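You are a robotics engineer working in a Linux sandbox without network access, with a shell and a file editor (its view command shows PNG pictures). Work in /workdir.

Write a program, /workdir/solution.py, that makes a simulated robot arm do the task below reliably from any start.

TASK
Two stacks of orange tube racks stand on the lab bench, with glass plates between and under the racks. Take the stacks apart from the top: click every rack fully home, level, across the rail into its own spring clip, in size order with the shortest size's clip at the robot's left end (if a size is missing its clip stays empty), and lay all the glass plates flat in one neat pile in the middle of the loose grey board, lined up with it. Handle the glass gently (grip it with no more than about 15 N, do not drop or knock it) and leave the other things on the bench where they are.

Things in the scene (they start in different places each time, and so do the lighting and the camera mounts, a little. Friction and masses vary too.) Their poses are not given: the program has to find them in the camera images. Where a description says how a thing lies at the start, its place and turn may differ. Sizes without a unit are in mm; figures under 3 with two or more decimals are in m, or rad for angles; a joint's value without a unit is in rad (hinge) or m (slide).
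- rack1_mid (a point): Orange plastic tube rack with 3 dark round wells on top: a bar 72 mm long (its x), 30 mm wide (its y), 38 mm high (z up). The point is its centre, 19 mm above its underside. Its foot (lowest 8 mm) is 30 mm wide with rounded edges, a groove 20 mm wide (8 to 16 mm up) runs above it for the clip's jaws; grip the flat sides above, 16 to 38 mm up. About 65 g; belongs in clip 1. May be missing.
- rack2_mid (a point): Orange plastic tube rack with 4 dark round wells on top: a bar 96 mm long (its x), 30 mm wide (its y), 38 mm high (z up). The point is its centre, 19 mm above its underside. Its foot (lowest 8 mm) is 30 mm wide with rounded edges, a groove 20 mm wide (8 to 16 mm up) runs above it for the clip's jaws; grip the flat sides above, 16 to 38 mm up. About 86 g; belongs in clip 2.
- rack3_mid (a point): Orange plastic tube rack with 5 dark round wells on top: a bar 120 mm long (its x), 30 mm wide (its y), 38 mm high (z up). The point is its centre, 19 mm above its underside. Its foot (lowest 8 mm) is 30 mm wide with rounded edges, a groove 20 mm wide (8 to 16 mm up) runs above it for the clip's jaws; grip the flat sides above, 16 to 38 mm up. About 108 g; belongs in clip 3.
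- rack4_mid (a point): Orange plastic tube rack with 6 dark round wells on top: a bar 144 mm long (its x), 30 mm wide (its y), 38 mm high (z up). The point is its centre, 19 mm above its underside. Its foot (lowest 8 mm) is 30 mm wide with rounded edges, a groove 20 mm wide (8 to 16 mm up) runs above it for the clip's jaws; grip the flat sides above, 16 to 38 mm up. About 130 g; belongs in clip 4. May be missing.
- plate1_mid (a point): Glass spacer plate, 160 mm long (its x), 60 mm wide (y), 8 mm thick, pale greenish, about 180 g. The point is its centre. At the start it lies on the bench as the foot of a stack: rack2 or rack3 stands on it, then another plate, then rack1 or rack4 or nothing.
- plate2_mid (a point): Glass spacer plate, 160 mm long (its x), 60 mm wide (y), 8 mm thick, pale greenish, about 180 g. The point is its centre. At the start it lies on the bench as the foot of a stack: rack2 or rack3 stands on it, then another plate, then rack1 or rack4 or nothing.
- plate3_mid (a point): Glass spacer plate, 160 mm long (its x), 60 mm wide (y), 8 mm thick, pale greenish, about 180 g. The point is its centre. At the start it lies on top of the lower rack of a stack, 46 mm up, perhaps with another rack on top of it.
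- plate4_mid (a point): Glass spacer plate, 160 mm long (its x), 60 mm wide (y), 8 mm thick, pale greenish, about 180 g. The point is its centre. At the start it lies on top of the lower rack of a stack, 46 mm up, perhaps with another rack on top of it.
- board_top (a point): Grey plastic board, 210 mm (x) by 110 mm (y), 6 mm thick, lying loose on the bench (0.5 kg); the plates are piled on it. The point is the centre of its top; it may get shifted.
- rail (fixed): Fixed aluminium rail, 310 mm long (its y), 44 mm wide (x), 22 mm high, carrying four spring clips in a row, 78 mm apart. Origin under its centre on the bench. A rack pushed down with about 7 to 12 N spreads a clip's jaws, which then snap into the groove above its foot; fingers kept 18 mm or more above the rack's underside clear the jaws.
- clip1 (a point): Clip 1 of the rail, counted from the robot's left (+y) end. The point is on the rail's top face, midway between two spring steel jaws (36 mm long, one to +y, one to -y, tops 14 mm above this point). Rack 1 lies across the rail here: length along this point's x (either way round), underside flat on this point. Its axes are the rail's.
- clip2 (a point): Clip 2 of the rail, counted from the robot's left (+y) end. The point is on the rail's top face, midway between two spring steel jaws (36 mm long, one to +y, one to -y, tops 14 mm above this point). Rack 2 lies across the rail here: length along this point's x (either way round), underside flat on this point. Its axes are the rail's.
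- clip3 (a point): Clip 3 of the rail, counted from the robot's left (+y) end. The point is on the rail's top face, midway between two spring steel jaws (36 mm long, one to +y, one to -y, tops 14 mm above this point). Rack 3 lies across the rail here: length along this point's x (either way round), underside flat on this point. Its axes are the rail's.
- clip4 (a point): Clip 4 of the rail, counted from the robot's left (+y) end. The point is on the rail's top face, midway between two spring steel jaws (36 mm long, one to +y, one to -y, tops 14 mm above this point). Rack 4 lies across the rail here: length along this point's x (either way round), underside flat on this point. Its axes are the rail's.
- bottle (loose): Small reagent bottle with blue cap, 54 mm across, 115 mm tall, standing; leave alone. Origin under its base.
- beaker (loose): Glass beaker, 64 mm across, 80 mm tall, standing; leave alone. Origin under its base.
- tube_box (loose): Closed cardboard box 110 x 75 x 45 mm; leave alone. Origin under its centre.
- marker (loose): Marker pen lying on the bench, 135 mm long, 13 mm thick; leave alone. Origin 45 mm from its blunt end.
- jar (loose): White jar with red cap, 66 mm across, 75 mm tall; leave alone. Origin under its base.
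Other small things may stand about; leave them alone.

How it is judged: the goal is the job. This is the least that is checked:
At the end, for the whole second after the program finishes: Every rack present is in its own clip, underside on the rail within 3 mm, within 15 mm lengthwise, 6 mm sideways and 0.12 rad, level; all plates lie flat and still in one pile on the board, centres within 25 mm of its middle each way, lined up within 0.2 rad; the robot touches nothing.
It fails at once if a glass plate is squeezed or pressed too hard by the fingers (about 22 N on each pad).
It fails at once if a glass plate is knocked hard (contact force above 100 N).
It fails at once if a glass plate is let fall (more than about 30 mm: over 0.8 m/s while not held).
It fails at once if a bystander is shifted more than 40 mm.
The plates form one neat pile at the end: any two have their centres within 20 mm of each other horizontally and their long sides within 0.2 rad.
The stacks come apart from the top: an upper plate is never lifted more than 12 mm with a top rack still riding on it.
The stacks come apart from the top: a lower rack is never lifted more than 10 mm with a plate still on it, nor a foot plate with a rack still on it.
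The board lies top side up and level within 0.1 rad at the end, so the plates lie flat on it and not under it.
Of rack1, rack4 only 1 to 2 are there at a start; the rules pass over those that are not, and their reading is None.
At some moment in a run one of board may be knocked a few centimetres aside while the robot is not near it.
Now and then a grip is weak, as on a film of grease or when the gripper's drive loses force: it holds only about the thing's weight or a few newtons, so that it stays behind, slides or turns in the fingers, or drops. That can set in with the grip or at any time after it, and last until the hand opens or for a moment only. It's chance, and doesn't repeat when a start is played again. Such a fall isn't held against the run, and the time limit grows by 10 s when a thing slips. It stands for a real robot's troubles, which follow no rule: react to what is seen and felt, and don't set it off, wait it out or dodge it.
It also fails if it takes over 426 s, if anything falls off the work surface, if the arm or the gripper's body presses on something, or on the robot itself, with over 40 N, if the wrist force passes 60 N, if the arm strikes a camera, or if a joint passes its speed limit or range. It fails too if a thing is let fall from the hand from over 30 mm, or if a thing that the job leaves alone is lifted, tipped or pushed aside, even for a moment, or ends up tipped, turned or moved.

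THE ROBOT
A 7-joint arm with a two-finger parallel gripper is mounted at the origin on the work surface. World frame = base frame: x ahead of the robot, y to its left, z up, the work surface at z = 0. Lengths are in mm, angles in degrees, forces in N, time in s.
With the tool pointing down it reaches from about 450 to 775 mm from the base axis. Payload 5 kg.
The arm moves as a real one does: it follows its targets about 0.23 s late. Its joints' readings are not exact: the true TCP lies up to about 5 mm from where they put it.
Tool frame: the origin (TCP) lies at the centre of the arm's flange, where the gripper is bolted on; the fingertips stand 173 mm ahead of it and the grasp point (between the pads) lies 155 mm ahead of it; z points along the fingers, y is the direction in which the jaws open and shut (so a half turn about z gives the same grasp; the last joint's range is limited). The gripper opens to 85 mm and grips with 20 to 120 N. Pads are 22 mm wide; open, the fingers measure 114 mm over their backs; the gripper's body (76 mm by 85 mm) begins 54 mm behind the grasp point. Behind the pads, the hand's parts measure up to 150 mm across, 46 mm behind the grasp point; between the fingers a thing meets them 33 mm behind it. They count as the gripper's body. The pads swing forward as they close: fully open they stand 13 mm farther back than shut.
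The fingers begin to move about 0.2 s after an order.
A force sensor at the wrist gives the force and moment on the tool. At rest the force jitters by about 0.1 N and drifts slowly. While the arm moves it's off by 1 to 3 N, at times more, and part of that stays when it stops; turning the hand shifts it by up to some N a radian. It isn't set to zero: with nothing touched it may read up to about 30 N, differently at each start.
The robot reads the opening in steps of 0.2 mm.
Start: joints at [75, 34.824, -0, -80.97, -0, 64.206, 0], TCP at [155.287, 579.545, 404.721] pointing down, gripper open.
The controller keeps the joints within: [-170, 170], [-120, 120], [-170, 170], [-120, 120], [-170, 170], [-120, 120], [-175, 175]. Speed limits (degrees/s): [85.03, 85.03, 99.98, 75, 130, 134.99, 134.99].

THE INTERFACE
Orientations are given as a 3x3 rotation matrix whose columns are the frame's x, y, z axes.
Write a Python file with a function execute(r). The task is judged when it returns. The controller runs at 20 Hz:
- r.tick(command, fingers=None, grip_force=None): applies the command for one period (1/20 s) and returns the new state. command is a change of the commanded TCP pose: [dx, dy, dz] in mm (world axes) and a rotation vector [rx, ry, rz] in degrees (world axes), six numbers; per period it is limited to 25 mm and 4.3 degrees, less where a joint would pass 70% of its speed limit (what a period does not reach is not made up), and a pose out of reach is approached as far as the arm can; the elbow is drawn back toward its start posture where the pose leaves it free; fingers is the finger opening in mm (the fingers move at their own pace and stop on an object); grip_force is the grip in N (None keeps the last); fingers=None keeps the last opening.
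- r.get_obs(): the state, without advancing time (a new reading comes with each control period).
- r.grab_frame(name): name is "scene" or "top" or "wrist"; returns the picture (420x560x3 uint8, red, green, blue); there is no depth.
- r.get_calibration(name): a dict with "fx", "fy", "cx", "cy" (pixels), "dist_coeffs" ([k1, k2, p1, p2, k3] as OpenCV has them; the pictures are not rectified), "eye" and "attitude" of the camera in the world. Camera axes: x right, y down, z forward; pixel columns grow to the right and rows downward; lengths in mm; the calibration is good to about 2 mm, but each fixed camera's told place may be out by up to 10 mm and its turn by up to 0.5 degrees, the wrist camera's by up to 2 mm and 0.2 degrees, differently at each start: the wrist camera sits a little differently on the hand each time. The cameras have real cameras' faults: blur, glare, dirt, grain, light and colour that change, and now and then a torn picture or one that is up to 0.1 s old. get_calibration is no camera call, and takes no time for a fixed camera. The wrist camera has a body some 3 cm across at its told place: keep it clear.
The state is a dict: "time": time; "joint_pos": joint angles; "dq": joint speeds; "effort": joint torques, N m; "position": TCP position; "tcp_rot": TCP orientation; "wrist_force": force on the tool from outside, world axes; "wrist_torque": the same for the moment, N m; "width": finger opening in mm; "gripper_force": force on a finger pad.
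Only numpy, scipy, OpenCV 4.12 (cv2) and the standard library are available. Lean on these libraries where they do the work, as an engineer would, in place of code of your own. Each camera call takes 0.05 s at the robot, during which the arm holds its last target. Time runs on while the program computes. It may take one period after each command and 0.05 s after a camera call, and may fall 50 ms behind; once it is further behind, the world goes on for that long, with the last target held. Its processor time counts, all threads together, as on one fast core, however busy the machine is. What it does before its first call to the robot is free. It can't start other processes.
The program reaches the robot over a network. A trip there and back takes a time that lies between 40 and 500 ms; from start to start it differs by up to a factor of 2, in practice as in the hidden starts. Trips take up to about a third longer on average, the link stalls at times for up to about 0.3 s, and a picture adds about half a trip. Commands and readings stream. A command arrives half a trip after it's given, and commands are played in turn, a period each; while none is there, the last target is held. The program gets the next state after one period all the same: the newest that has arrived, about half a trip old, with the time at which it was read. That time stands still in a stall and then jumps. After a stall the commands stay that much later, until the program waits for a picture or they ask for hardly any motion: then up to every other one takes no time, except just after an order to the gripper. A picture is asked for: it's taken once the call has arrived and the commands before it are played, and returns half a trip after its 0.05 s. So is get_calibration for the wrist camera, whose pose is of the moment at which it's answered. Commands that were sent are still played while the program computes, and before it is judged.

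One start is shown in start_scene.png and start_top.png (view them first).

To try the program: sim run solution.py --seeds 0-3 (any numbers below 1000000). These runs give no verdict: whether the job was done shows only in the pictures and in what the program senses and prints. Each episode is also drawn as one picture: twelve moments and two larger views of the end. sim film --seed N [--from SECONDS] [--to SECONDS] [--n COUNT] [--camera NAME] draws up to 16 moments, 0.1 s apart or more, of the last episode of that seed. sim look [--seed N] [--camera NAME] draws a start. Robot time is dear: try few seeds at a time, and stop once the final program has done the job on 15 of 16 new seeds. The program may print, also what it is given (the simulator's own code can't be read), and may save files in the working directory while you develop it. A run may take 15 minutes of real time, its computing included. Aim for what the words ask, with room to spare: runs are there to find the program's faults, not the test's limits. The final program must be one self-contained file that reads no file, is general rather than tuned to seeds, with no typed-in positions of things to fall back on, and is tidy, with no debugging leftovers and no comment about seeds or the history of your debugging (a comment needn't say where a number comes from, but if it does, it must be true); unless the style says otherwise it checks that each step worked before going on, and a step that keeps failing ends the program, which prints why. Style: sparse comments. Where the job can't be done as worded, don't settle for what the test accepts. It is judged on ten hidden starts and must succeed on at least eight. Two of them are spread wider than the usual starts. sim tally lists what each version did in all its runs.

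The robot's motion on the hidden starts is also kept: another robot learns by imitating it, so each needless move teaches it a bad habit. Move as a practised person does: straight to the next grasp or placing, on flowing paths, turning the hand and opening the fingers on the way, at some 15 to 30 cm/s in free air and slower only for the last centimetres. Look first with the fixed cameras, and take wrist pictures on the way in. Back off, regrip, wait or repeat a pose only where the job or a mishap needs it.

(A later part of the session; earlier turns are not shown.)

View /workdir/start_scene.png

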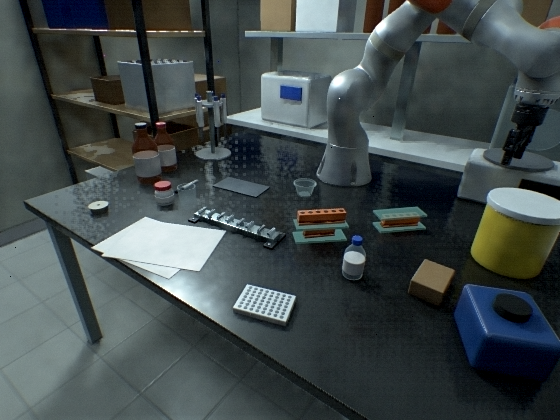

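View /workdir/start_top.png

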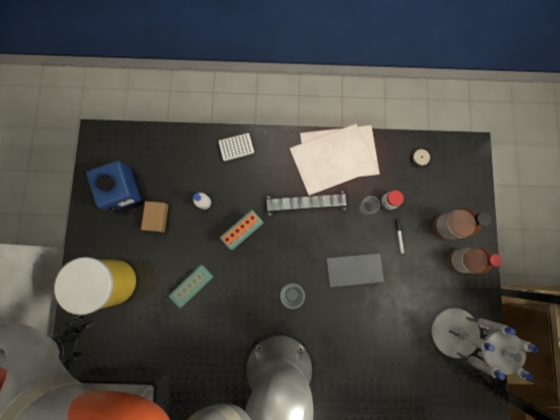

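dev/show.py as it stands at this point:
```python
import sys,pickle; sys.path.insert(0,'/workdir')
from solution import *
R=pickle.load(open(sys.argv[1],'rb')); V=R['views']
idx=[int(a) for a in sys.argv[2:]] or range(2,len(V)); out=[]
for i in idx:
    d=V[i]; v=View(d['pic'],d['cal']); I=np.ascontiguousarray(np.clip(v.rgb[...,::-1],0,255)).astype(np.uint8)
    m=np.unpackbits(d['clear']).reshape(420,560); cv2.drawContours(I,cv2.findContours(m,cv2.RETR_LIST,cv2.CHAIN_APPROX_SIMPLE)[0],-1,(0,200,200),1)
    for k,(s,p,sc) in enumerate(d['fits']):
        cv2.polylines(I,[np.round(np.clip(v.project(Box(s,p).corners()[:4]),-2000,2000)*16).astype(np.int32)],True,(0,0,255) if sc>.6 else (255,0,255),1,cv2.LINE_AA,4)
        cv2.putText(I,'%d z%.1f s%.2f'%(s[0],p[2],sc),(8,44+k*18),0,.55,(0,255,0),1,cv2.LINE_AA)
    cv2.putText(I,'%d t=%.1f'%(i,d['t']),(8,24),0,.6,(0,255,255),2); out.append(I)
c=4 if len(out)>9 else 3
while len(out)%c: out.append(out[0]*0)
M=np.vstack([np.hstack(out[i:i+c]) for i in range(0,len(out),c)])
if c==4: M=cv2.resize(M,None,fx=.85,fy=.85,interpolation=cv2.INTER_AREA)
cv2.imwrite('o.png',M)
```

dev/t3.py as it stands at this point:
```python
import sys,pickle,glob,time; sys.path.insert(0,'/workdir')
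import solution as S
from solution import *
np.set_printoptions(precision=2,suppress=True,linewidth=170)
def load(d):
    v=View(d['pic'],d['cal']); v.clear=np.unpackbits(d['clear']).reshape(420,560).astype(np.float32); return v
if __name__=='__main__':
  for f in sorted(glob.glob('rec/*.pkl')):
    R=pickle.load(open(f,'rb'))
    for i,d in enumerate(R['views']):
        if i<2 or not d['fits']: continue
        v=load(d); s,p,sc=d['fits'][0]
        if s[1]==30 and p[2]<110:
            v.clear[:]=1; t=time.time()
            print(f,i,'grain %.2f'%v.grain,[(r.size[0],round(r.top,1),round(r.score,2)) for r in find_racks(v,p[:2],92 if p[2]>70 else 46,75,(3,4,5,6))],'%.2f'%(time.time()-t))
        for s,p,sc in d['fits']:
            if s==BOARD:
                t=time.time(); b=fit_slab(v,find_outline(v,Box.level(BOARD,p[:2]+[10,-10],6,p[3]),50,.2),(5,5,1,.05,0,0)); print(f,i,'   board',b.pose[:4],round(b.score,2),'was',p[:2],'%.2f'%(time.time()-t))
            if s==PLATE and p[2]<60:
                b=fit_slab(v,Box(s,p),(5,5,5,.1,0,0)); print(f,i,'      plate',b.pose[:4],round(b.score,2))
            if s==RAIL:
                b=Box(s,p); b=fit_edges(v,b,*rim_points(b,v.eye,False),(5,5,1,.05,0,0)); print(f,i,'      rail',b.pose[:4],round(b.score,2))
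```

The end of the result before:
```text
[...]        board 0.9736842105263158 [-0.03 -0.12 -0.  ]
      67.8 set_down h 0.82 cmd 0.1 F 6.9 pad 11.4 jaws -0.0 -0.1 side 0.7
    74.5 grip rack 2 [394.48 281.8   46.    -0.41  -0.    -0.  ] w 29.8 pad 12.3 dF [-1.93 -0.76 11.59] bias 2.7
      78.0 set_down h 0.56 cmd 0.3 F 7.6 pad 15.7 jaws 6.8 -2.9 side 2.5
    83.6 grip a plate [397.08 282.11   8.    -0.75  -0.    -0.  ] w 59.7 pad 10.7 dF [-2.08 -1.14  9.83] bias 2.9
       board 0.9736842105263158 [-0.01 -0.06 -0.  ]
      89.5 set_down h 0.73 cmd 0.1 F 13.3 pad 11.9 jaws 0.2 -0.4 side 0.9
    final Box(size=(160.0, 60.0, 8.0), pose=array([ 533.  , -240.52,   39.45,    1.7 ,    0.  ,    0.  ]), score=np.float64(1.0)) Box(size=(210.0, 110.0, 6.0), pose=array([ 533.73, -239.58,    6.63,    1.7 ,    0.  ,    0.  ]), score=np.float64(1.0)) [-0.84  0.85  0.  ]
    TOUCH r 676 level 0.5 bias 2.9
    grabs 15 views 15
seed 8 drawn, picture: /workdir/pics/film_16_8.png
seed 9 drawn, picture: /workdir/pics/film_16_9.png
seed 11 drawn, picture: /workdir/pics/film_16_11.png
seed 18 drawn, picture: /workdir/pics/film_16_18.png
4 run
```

```bash
cd /workdir; python dev/show.py rec/a47b58aa.pkl 5 6 9 11 12 13; cp o.png o1.png; python dev/show.py rec/faef153b.pkl 5 13 17; cp o.png o2.png; python dev/show.py rec/f9d6c5a6.pkl 8 10 13;  python -c "
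import cv2,numpy as np
cv2.imwrite('o.png',np.vstack([cv2.imread(f) for f in ('o1.png','o2.png','o.png')]))"; python - <<'E'
import pickle,numpy as np
np.set_printoptions(precision=1,suppress=True,linewidth=170)
T=pickle.load(open('rec/f9d6c5a6.pkl','rb'))['ticks']
for t in T[-75::2]: print('%.2f'%t[2]['time'],t[0][:3],t[3][:3],t[1],round(t[2]['width'],1),round(t[2]['gripper_force'],1),t[2]['wrist_force'],t[2]['wrist_torque'].round(2).tolist())
E
sim film --seed 8 --from 82 --to 86.2 --n 8 --camera wrist
```

View /workdir/o.png

```text
78.98 [ 417.1 -167.8  132. ] [ 343.9 -372.6  100.1] 59.38 59.5 10.8 [-0.1 -1.5  4.4] [-0.16, 0.11, -0.01]
79.14 [ 426.1 -141.4  132. ] [ 354.5 -344.7  121.7] 59.38 59.5 10.8 [-0.2 -1.3  4.1] [-0.11, 0.09, 0.0]
79.26 [ 434.8 -115.   132. ] [ 364.7 -317.7  128.2] 59.38 59.5 10.8 [-0.5  0.2  4.7] [-0.08, 0.08, -0.0]
79.36 [443.4 -88.5 132. ] [ 373.9 -292.8  130.5] 59.38 59.5 10.8 [-0.2  0.3  4.1] [-0.07, 0.06, 0.0]
79.42 [451.8 -61.9 132. ] [ 380.2 -275.7  131.2] 59.38 59.5 10.8 [ 0.  -1.1  2.4] [-0.06, 0.06, -0.01]
79.53 [460.  -35.3 132. ] [ 389.6 -249.9  131.7] 59.38 59.5 10.8 [0.6 1.1 3.6] [-0.07, 0.06, -0.01]
79.62 [468.1  -8.7 132. ] [ 398.9 -223.8  131.9] 59.38 59.5 10.8 [1.2 1.3 2.5] [-0.06, 0.06, -0.02]
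79.76 [476.1  18.  132. ] [ 411.2 -188.9  131.9] 59.38 59.5 10.8 [0.4 0.3 3.9] [-0.06, 0.05, -0.0]
79.86 [483.9  44.8 132. ] [ 420.2 -162.6  132. ] 59.38 59.5 10.8 [-0.5  0.6  2.3] [-0.06, 0.06, 0.0]
79.94 [491.6  71.5 132. ] [ 427.6 -140.6  132. ] 59.38 59.5 10.8 [-0.1  0.3  2.4] [-0.06, 0.07, -0.0]
80.03 [499.2  98.3 132. ] [ 435.6 -116.5  132. ] 59.38 59.5 10.8 [1.  0.4 3.3] [-0.06, 0.05, -0.01]
80.13 [506.8 125.1 132. ] [444.2 -90.  132. ] 59.38 59.5 10.8 [-0.9  1.5  3. ] [-0.06, 0.06, 0.01]
80.22 [514.3 152.  132. ] [451.2 -68.  132. ] 59.38 59.5 10.8 [-0.7 -0.   3.3] [-0.06, 0.07, -0.0]
80.32 [521.7 178.8 132. ] [459.4 -41.4 132. ] 59.38 59.5 10.8 [0.7 0.7 2.8] [-0.05, 0.05, -0.0]
80.43 [529.2 205.6 132. ] [468.9 -10.4 132. ] 59.38 59.5 10.8 [0.6 0.2 3.2] [-0.06, 0.05, 0.0]
80.55 [536.6 232.5 132. ] [478.2  20.7 132. ] 59.38 59.5 10.8 [0.8 0.6 2.8] [-0.06, 0.06, 0.0]
80.65 [544.  259.3 132. ] [486.   47.4 132. ] 59.38 59.5 10.8 [-0.4  0.4  2.8] [-0.07, 0.05, -0.01]
80.69 [551.4 286.1 131.8] [489.2  58.5 132. ] 59.38 59.5 10.8 [-0.6 -0.8  2.9] [-0.06, 0.04, 0.01]
80.79 [558.5 311.7 128.3] [496.9  85.3 132. ] 59.38 59.5 10.8 [-0.1 -0.1  3.5] [-0.06, 0.05, -0.01]
80.95 [564.9 334.6 117.5] [508.9 127.7 132. ] 59.38 59.5 10.8 [ 0.6 -0.3  2.2] [-0.07, 0.05, 0.01]
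81.03 [570.5 354.7 100.1] [514.6 147.9 132. ] 59.38 59.5 10.8 [0.2 0.1 3.4] [-0.07, 0.06, 0.0]
81.12 [575.1 371.3  79.8] [522.1 174.7 132. ] 59.38 59.5 10.8 [-0.   1.4  2.5] [-0.05, 0.05, -0.01]
81.24 [577.8 380.9  61.6] [530.8 206.1 132.1] 59.38 59.5 10.8 [ 0.4 -0.   2.8] [-0.06, 0.04, -0.0]
81.31 [578.6 383.6  51.7] [535.8 224.  132.1] 59.38 59.5 10.8 [-0.1 -0.6  3.3] [-0.07, 0.05, 0.01]
81.33 [578.6 383.7  49.8] [537.6 230.8 132.1] 59.38 59.5 10.8 [ 1.1 -1.1  3.4] [-0.05, 0.05, -0.01]
81.43 [578.6 383.7  49.8] [545.1 257.6 131.9] 59.38 59.5 10.8 [ 0.5 -0.1  3.2] [-0.06, 0.05, -0.0]
81.62 [578.6 383.7  49.8] [558.1 304.9 126.2] 59.38 59.5 10.8 [ 0.2 -0.   4.4] [-0.02, 0.03, 0.01]
81.75 [578.6 383.7  49.8] [566.4 335.2 111.5] 59.38 59.5 10.8 [0.6 0.1 4.4] [-0.02, 0.05, 0.0]
81.80 [578.6 383.7  49.8] [569.1 345.3 103.8] 59.38 59.5 10.8 [0.1 1.  3.5] [-0.0, 0.02, -0.0]
85.10 [579.3 383.   51.2] [579.5 383.8  51.9] 59.38 59.5 24.4 [ -8.1 -10.9  58. ] [-2.19, 1.93, -0.0]
85.17 [578.4 378.4  47.6] [579.5 383.8  51.9] 59.38 59.5 24.4 [ -8. -11.  58.] [-2.18, 1.93, 0.0]
85.27 [577.  371.1  41.2] [579.5 383.8  51.9] 59.38 59.5 24.4 [ -8.  -10.9  58.1] [-2.18, 1.93, -0.01]
85.41 [576.1 366.5  35.2] [579.5 383.8  51.9] 59.38 59.5 24.4 [ -8.  -11.1  58.3] [-2.19, 1.95, 0.0]
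85.52 [575.9 365.6  31.1] [579.5 383.8  51.9] 59.38 59.5 24.4 [ -8.  -11.   58.1] [-2.19, 1.95, -0.01]
85.62 [575.9 365.6  28.7] [579.5 383.8  51.9] 59.38 59.5 24.4 [ -8.1 -10.8  58. ] [-2.19, 1.95, -0.01]
85.72 [575.9 365.6  27.9] [579.5 383.8  51.9] 59.38 59.5 24.3 [-6.6 -9.2 57.8] [-1.88, 1.76, -0.01]
85.81 [575.9 365.6  27.9] [579.6 383.6  51.4] 59.38 59.5 23.8 [-6.2  1.  52.7] [0.03, 1.13, -0.08]
85.91 [575.9 365.6  27.9] [579.3 382.3  49.5] 59.38 59.5 25.4 [ 1.9 14.4 56.1] [2.65, 0.17, -0.11]
picture: /workdir/pics/part_0_8.png
```

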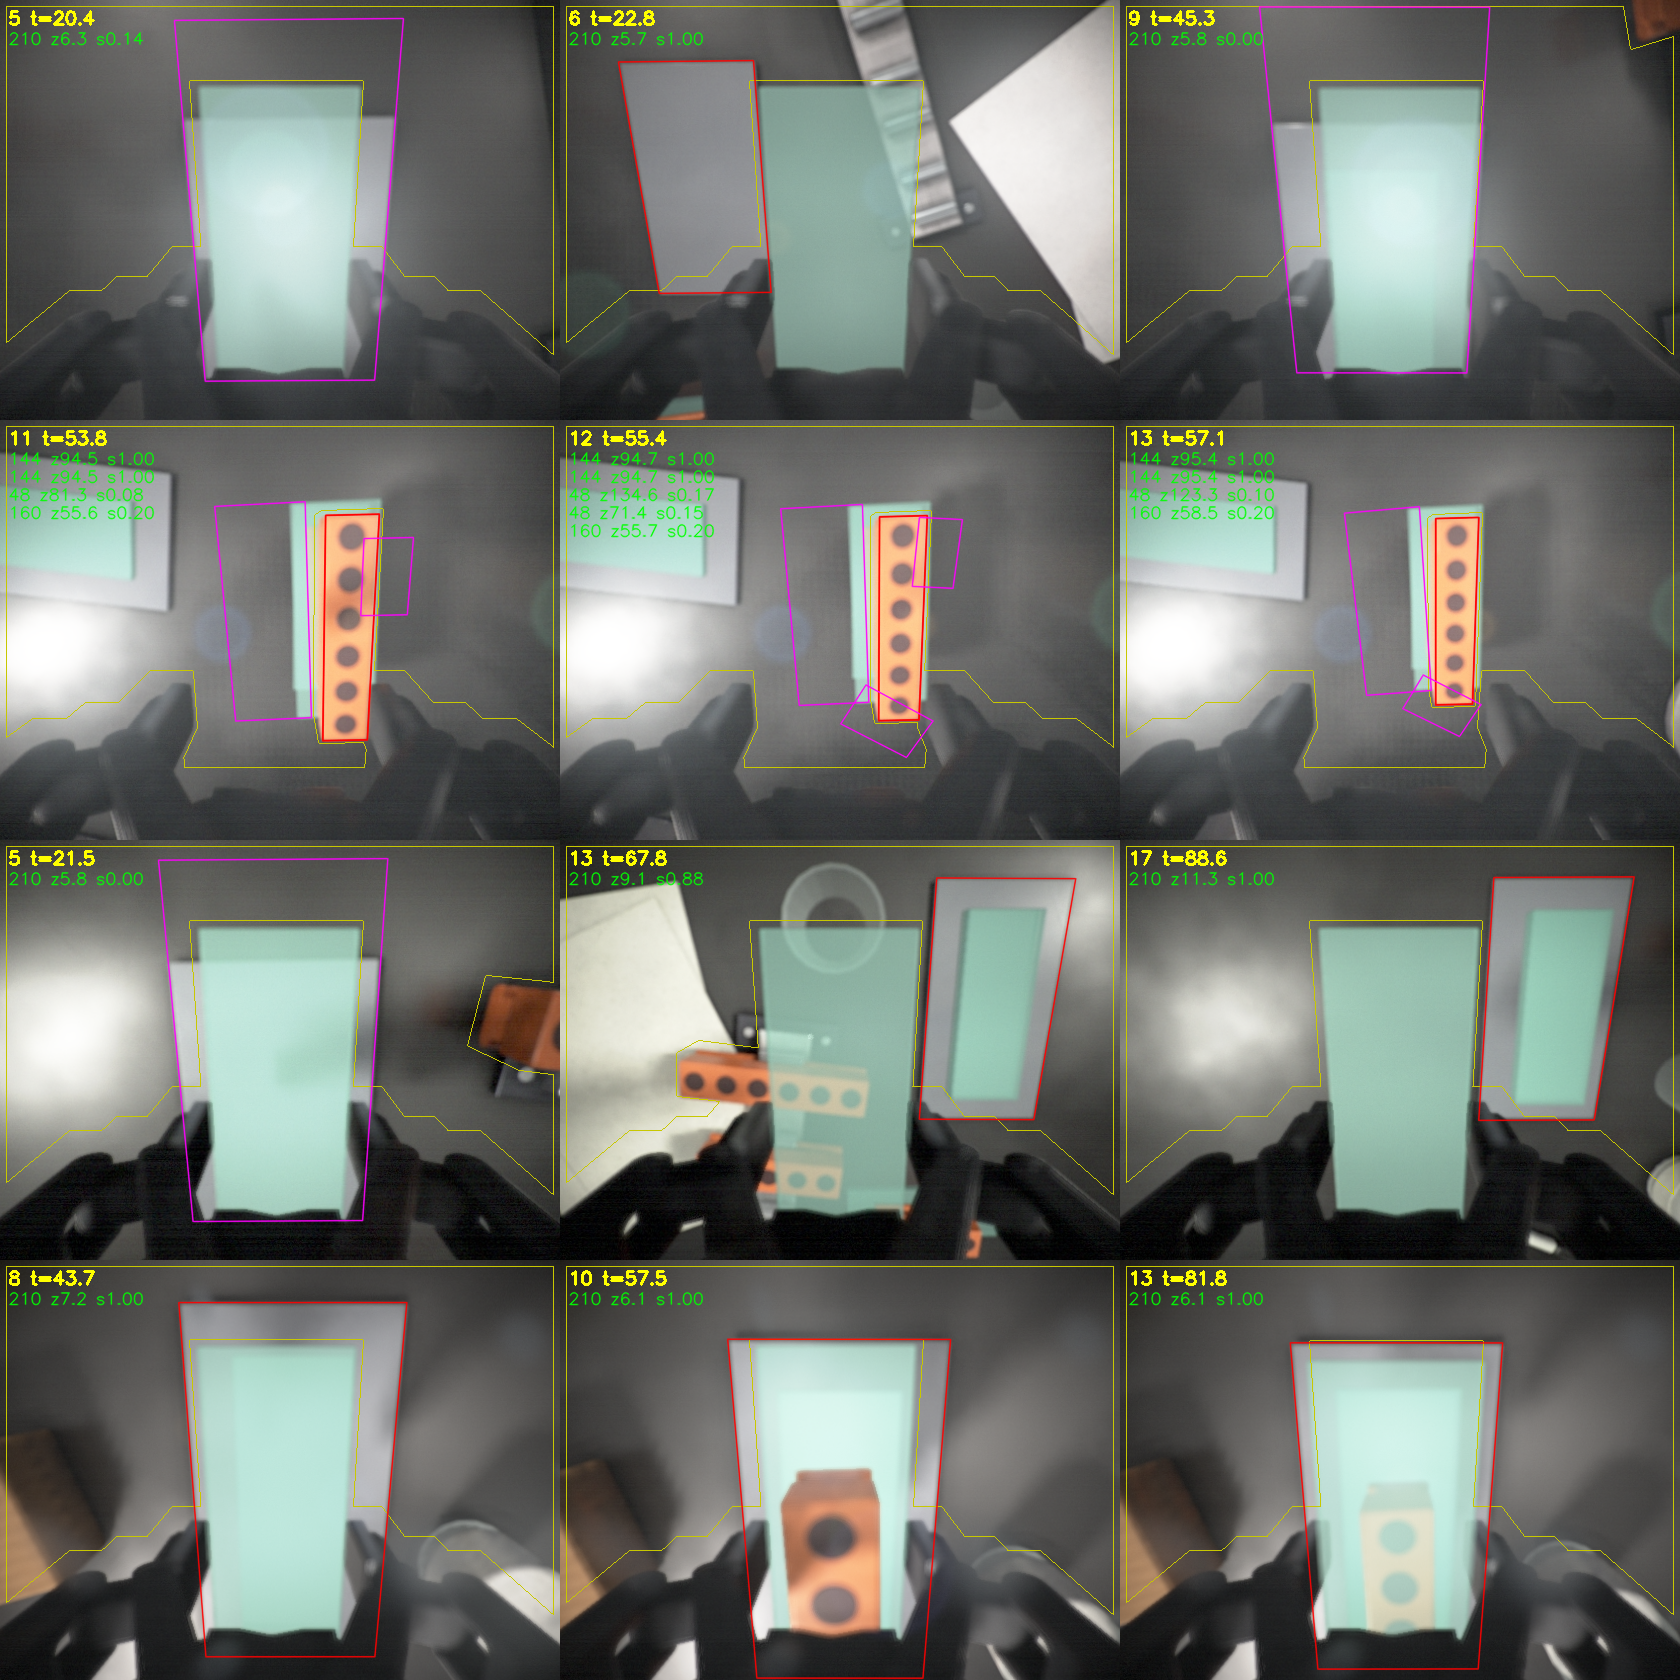

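```bash
cd /workdir; python dev/show.py rec/f9d6c5a6.pkl 9 11 12; cat > dev/t5.py <<'E'
import sys; sys.path.insert(0,'dev')
from t3 import *
for f in sorted(glob.glob('rec/*.pkl')):
    R=pickle.load(open(f,'rb')); V=R['views']
    st,bd,rl=survey(*[View(d['pic'],d['cal']) for d in V[:2]]); out=[]
    for b in st+[bd,rl]:
        c=[p for d in V[2:] for s,p,sc in d['fits'] if s==b.size and sc>.7 and abs(p[2]-b.top)<6 and np.linalg.norm(p[:2]-b.xy)<60]
        out.append(np.r_[c[0][:2]-b.xy,np.degrees(nearest_half_turn(c[0][3]-b.yaw,0))].round() if c else None)
    print(f,*out)
d=pickle.load(open('rec/f9d6c5a6.pkl','rb'))['views'][9]; v=load(d); print(d['fits'])
E
python dev/t5.py
```

View /workdir/o.png

```text
rec/03825791.pkl [  6. -10.  -0.] [ 5. -2.  0.] [ 4. -1. -0.] None
rec/23b01c57.pkl [4. 4. 4.] [16. -0. -3.] [57. -6. -0.] [ 1. -7.  2.]
rec/a47b58aa.pkl None [-7. 11. -3.] [-7. -9.  1.] [-4. -6.  0.]
rec/cbbe6701.pkl [12. -1.  2.] [14.  9. -3.] [11. -8. -0.] [14. -4.  2.]
rec/f9d6c5a6.pkl [ 4. -3.  3.] [-0. -1.  0.] [ 0.  4. -0.] [1. 1. 1.]
rec/faef153b.pkl [13. -4. -1.] [16. 13.  3.] [15. -6.  1.] [14. -5.  0.]
[((160.0, 60.0, 8.0), array([ 337.85, -388.45,   55.82,    1.15,    0.  ,    0.  ]), np.float64(0.96))]
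```

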